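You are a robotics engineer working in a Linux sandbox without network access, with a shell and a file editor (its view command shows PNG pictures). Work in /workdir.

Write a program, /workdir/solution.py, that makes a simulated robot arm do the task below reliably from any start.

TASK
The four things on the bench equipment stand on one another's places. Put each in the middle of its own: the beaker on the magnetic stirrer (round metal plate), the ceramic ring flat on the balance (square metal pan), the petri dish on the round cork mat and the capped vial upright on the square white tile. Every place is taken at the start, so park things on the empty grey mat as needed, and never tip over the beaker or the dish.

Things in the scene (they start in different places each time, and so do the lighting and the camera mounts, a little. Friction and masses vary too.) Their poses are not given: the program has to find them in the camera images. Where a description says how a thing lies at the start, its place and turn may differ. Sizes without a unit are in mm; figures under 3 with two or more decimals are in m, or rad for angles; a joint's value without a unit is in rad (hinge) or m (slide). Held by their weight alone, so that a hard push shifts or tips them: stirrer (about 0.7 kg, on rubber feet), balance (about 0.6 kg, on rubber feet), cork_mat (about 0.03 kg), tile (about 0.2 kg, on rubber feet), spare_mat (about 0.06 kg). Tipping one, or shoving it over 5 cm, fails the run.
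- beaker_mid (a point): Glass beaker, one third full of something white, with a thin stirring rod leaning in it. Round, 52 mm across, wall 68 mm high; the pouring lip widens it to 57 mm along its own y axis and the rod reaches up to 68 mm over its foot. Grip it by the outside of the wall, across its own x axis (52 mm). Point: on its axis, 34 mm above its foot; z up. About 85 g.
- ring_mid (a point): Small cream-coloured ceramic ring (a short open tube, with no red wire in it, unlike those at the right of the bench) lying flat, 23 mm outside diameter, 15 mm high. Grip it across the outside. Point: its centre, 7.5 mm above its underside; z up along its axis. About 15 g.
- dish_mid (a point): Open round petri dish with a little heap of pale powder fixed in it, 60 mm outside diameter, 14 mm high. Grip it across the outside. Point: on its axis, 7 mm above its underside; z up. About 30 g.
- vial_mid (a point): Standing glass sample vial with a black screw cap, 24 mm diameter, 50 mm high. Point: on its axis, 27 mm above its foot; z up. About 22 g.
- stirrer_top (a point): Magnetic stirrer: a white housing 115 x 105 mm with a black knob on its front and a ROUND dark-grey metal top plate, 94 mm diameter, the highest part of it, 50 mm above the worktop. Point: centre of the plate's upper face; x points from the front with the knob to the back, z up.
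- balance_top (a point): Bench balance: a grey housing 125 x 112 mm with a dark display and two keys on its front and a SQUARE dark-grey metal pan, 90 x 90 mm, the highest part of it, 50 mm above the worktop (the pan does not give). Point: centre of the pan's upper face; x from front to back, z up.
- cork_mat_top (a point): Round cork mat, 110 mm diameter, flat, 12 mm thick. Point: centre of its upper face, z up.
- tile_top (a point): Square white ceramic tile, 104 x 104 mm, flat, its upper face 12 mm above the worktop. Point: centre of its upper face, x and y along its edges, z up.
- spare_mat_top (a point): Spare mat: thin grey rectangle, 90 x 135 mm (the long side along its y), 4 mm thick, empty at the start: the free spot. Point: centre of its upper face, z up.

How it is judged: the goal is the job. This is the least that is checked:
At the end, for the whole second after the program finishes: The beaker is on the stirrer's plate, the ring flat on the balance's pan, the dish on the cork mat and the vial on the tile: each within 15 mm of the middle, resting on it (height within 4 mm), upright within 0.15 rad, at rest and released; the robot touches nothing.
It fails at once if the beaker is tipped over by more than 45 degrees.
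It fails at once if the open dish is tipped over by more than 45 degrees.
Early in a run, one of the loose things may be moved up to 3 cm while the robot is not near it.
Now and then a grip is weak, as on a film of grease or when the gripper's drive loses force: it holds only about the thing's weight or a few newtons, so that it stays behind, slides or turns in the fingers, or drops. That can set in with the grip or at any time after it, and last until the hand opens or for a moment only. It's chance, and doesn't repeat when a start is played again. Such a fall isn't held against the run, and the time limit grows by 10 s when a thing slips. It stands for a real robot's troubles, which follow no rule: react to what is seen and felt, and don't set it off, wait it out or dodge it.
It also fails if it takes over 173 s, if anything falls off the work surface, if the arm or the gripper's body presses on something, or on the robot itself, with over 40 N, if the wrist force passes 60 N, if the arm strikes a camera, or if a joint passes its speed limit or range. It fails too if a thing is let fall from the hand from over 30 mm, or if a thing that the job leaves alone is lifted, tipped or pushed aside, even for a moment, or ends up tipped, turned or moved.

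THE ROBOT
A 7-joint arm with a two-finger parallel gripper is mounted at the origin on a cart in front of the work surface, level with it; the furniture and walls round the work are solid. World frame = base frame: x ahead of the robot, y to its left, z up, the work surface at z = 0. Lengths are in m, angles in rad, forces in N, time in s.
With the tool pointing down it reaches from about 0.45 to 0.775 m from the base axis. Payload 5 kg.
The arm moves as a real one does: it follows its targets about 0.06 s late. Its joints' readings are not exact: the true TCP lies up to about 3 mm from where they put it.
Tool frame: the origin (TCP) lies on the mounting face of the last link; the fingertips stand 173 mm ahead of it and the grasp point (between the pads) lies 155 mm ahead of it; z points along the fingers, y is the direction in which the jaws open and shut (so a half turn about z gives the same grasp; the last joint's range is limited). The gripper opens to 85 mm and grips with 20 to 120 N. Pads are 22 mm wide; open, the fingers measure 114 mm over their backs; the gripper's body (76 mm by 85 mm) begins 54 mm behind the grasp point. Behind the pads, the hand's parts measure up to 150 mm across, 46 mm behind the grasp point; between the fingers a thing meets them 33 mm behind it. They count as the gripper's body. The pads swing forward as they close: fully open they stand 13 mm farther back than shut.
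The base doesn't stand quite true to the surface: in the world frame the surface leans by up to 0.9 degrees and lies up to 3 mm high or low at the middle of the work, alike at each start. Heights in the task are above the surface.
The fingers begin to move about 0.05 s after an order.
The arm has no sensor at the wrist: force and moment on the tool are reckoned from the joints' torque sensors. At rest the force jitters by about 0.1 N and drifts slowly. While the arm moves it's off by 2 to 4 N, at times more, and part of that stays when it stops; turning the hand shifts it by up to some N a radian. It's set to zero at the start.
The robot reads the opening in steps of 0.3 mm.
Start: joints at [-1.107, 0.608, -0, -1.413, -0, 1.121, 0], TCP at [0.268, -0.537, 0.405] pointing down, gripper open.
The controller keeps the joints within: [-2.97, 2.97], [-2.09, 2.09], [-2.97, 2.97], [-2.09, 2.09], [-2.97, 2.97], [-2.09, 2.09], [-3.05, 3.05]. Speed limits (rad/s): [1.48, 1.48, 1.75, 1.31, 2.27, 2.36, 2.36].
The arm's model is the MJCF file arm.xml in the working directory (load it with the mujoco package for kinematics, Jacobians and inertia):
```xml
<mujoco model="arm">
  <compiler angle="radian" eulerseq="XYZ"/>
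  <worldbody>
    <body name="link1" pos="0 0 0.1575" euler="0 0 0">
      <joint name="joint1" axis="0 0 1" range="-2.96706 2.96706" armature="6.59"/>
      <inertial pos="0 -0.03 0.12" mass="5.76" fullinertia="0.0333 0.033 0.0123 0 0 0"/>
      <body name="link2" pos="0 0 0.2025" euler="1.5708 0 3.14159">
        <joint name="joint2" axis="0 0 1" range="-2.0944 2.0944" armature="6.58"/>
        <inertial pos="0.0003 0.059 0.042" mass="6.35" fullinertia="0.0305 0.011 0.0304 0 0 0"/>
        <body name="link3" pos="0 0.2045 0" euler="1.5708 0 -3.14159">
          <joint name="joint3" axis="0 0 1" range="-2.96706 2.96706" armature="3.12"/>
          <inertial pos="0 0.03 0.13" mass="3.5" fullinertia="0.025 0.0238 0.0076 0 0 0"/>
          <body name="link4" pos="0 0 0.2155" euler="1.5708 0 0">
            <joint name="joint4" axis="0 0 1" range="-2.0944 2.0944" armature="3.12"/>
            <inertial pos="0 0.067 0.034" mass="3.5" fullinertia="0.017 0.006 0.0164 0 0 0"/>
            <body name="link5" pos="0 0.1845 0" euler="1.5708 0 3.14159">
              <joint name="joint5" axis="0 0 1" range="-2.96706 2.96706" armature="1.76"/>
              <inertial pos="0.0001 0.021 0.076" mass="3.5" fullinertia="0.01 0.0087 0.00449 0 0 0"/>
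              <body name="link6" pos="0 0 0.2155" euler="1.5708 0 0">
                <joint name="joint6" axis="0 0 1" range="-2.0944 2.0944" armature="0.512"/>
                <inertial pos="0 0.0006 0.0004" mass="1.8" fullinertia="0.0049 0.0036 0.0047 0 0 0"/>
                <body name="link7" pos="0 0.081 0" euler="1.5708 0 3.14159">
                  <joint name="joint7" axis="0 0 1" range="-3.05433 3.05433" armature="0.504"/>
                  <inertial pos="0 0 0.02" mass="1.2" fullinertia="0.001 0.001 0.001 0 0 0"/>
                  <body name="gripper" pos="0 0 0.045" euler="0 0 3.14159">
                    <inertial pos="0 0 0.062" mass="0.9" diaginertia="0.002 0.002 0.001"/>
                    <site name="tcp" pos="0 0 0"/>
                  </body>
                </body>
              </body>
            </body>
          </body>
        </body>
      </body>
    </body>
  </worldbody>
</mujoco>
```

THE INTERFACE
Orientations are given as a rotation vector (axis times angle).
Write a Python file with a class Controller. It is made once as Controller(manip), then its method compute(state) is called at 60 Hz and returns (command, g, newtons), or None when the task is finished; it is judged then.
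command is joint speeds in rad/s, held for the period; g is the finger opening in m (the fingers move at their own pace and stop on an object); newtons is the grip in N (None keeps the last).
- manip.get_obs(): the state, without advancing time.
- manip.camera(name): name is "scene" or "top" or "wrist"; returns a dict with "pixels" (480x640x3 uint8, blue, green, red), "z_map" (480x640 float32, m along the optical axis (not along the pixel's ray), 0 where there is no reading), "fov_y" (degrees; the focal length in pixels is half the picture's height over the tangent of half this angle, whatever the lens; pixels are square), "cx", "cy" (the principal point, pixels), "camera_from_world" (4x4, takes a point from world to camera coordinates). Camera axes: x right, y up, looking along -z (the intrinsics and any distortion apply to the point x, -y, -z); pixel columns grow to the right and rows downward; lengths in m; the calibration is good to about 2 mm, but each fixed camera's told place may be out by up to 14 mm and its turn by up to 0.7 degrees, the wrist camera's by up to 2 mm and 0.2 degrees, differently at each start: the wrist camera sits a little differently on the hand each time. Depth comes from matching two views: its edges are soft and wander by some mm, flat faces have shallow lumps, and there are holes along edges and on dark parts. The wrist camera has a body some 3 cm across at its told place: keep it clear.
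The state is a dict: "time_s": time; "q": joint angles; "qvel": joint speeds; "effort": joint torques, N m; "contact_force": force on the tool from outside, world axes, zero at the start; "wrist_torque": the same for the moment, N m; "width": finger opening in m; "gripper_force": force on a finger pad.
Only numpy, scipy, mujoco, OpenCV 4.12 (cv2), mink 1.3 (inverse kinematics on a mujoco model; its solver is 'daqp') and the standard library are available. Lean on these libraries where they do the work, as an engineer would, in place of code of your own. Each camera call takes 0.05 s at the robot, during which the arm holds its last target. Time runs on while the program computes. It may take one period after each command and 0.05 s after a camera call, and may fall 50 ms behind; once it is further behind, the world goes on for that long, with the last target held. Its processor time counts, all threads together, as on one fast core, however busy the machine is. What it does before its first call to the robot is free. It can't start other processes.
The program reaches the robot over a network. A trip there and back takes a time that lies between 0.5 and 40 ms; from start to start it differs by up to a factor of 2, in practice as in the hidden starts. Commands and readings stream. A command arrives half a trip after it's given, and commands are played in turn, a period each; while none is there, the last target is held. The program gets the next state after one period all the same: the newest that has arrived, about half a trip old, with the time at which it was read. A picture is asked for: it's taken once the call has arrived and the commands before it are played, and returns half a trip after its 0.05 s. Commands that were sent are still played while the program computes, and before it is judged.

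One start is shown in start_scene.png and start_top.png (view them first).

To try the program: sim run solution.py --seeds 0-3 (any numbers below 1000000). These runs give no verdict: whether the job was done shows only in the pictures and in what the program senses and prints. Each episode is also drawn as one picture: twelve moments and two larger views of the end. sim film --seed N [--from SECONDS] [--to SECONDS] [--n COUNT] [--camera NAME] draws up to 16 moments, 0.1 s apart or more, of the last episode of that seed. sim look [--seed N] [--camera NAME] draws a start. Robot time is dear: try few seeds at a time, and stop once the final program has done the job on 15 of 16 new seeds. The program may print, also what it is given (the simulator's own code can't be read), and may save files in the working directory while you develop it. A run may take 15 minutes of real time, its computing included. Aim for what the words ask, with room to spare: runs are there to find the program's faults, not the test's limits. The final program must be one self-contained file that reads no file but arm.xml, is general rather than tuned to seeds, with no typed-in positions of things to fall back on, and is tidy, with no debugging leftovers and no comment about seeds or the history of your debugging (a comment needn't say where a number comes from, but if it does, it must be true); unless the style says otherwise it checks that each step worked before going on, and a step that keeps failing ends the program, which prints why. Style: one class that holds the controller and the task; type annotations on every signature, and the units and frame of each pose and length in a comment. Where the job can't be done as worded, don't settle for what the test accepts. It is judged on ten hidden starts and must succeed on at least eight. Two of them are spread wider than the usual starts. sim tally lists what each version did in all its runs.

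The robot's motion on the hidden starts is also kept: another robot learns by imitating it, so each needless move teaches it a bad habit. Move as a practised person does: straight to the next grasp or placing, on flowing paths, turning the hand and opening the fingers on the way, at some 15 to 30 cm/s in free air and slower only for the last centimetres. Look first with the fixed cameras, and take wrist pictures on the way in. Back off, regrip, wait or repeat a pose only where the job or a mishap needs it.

View /workdir/start_scene.png

View /workdir/start_top.png

```bash
cd /workdir; ls -la; sim --help; sim run --help; sim film --help; sim look --help; nproc; python -V
```

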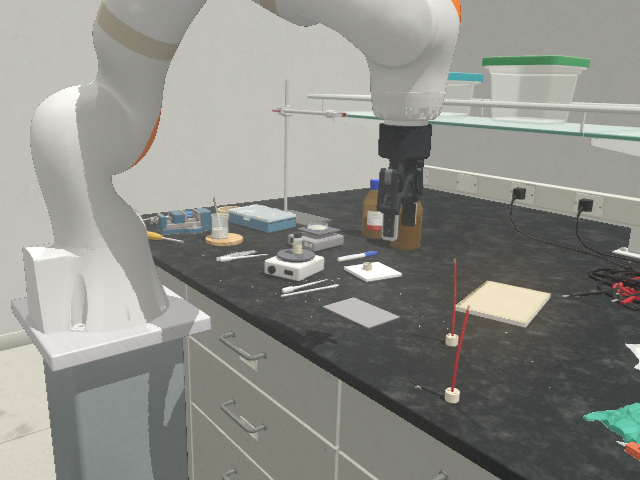

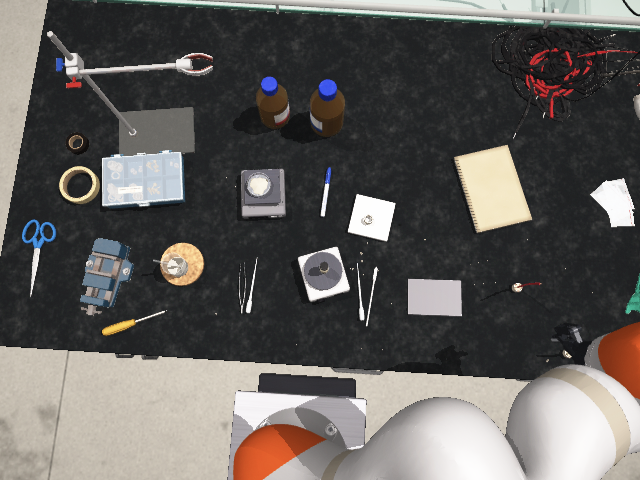

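```text
total 860
drwxr-xr-x  3 agent agent   4096 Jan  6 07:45 .
drwxr-xr-x 23 root  root    4096 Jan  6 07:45 ..
-rw-r--r--  1 agent agent   2242 Jan  1  1970 arm.xml
drwxr-xr-x  2 agent agent   4096 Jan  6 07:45 pics
-rw-r--r--  1 agent agent 439940 Jan  1  1970 start_scene.png
-rw-r--r--  1 agent agent 421232 Jan  1  1970 start_top.png
usage: sim [-h] {run,look,film,tally} ...

positional arguments:
  {run,look,film,tally}

options:
  -h, --help            show this help message and exit
usage: sim run [-h] [--seeds SEEDS] [--film] program

positional arguments:
  program

options:
  -h, --help     show this help message and exit
  --seeds SEEDS
  --film
usage: sim film [-h] [--seed SEED] [--from START] [--to STOP] [--n N]
                [--camera CAMERA]

options:
  -h, --help       show this help message and exit
  --seed SEED
  --from START
  --to STOP
  --n N
  --camera CAMERA
usage: sim look [-h] [--seed SEED] [--camera CAMERA]

options:
  -h, --help       show this help message and exit
  --seed SEED
  --camera CAMERA
4
Python 3.13.15
```

```bash
cd /workdir; for s in 1 2 3 4; do sim look --seed $s --camera top; done; sim look --seed 1 --camera wrist; sim look --seed 1; ls pics; sim tally
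```

```text
picture: /workdir/pics/look_1.png
picture: /workdir/pics/look_2.png
picture: /workdir/pics/look_3.png
picture: /workdir/pics/look_4.png
picture: /workdir/pics/look_5.png
picture: /workdir/pics/look_6.png
look_1.png
look_2.png
look_3.png
look_4.png
look_5.png
look_6.png
no runs yet
```

```bash
cd /workdir; python -c "
import cv2,numpy as np
im=[cv2.imread(f'pics/look_{i}.png') for i in range(1,7)]
print([i.shape for i in im])
im=[cv2.resize(i,(640,480)) for i in im]
cv2.imwrite('m.png',np.vstack([np.hstack(im[0:2]),np.hstack(im[2:4]),np.hstack(im[4:6])]))"
```

View /workdir/m.png

```text
[(480, 640, 3), (480, 640, 3), (480, 640, 3), (480, 640, 3), (480, 640, 3), (480, 640, 3)]
```

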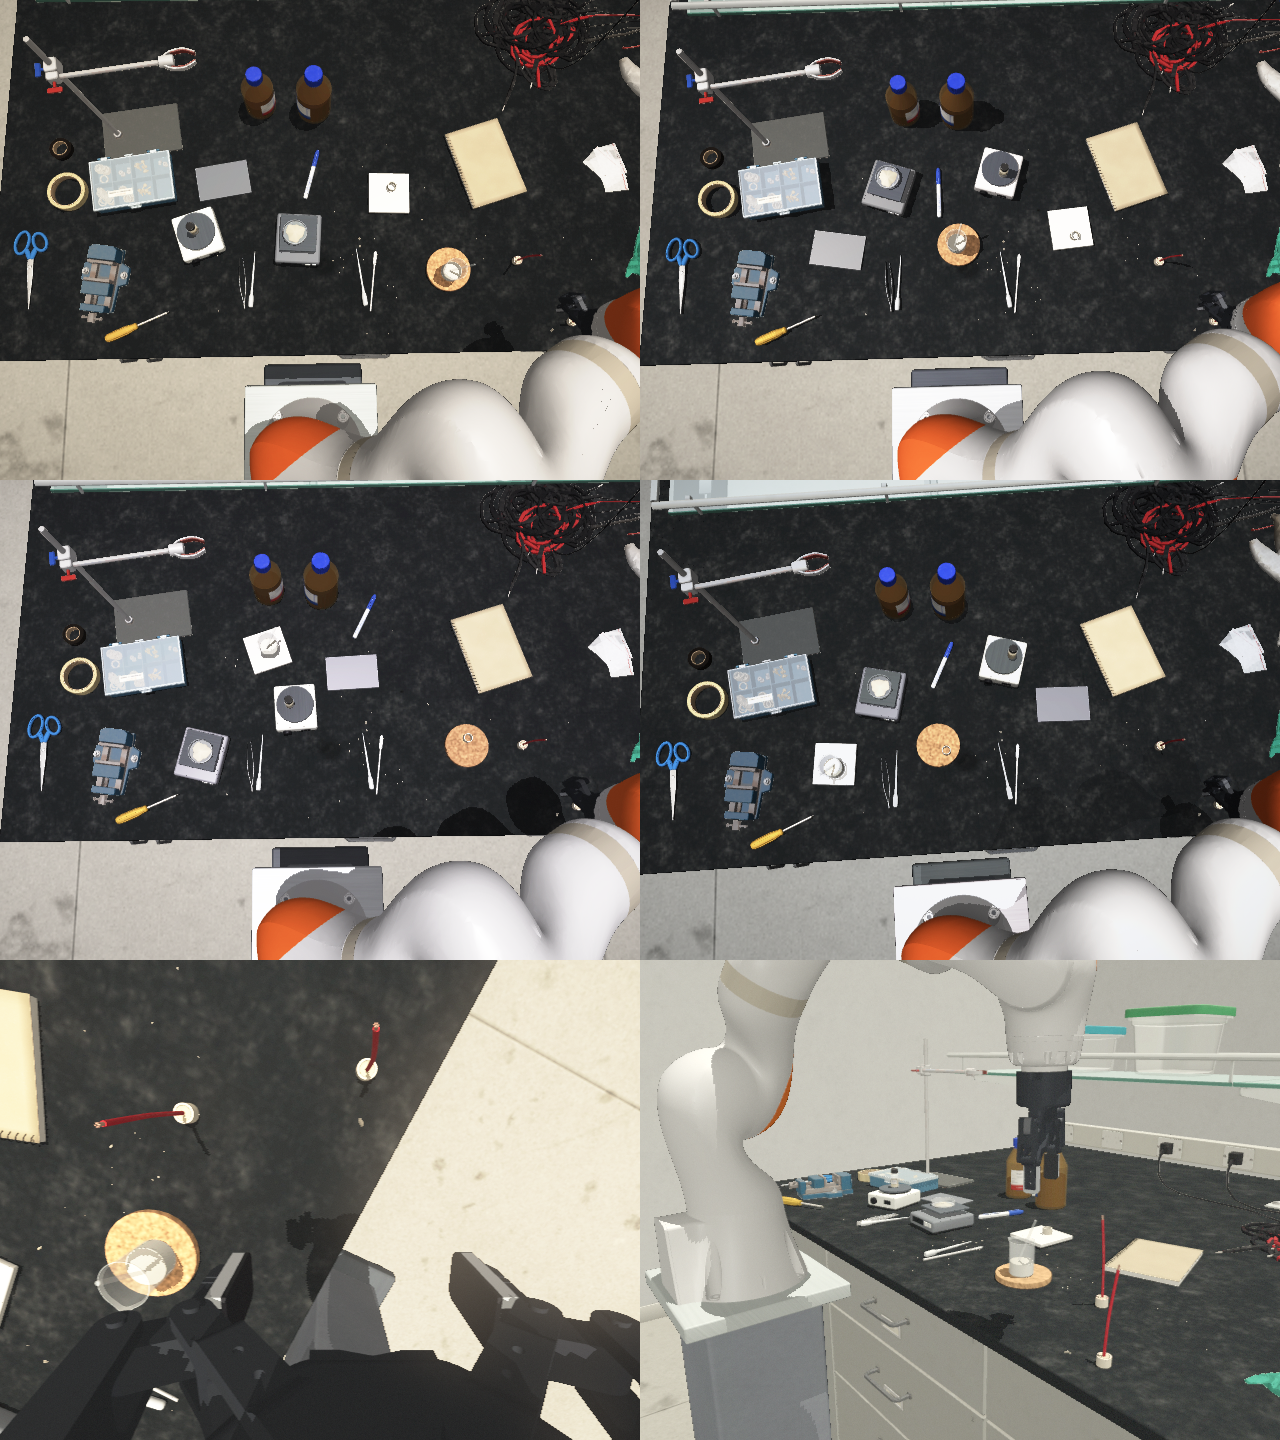

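```bash
cd /workdir; mkdir -p data; cat > cap.py <<'E'
import numpy as np, pickle, time, os
class Controller:
    def __init__(s, m):
        s.m=m
    def compute(s, st):
        d={'st':st}
        for n in ['top','scene','wrist']:
            d[n]=s.m.camera(n)
        d['top2']=s.m.camera('top')
        k=len([f for f in os.listdir('data') if f.startswith('s')])
        pickle.dump(d,open(f'data/s{k}.pkl','wb'))
        print(k,st, s.m.get_obs()['time_s'])
        if k==0:
            for n in ['top','scene','wrist']:
                print(n,{a:b for a,b in d[n].items() if a not in('pixels','z_map')})
        return None
E
time sim run cap.py --seeds 0; ls data pics
```

```text
seed 0: ran (1.51 s)
  peaks (forces smoothed over 0.04 s; joint_speed as a share of its limit): {'wrist_N': 0.04, 'joint_speed': 0.0}
  printed:
    0 {'time_s': 0.0, 'q': array([-1.10700155e+00,  6.07799316e-01,  3.28685353e-06, -1.41319901e+00,
            4.87503668e-08,  1.12059493e+00,  3.02952161e-06]), 'qvel': array([-0.00251606, -0.00125974, -0.00225417, -0.00029964,  0.00125014,
            0.0036472 ,  0.0004888 ]), 'effort': array([ 3.35254942e-01, -5.78892921e+01, -2.52392554e-01,  2.40772336e+01,
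           -6.12540464e-01, -3.72581251e-02,  1.56849856e-02]), 'contact_force': array([0., 0., 0.]), 'wrist_torque': array([-0.00448017, -0.00289794, -0.00673888]), 'gripper_force': 0.0, 'width': 0.085412} 0.2083
    top {'fov_y': 47.43496878672167, 'cx': 320.4966761299159, 'cy': 240.57245646057905, 'camera_from_world': array([[-0.01033221, -0.9999194 , -0.00737829, -0.00231762],
           [ 0.98198695, -0.01153854,  0.18859609, -0.52930648],
           [-0.18866602, -0.00529677,  0.98202702, -1.2961891 ],
           [ 0.        ,  0.        ,  0.        ,  1.        ]])}
    scene {'fov_y': 46.13088975059646, 'cx': 316.62126248660985, 'cy': 239.58645261304372, 'camera_from_world': array([[ 0.78209675, -0.62112686, -0.0502602 , -0.41214734],
           [ 0.19280975,  0.16450221,  0.96734866, -0.17300936],
           [-0.59257832, -0.7662509 ,  0.24841596, -1.14658714],
           [ 0.        ,  0.        ,  0.        ,  1.        ]])}
    wrist {'fov_y': 71.9353450986317, 'cx': 323.0209064874894, 'cy': 238.52153070086888, 'camera_from_world': array([[-8.94324390e-01, -4.47419138e-01, -1.89725695e-06,
             1.18914837e-02],
           [ 4.31157835e-01, -8.61819329e-01, -2.67152325e-01,
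            -5.42237039e-01],
           [ 1.19527428e-01, -2.38921658e-01,  9.63654313e-01,
            -5.38225398e-01],
           [ 0.00000000e+00,  0.00000000e+00,  0.00000000e+00,
             1.00000000e+00]])}
1 run
data:
s0.pkl

pics:
look_1.png
look_2.png
look_3.png
look_4.png
look_5.png
look_6.png

real	0m6.563s
user	0m0.015s
sys	0m0.018s
```

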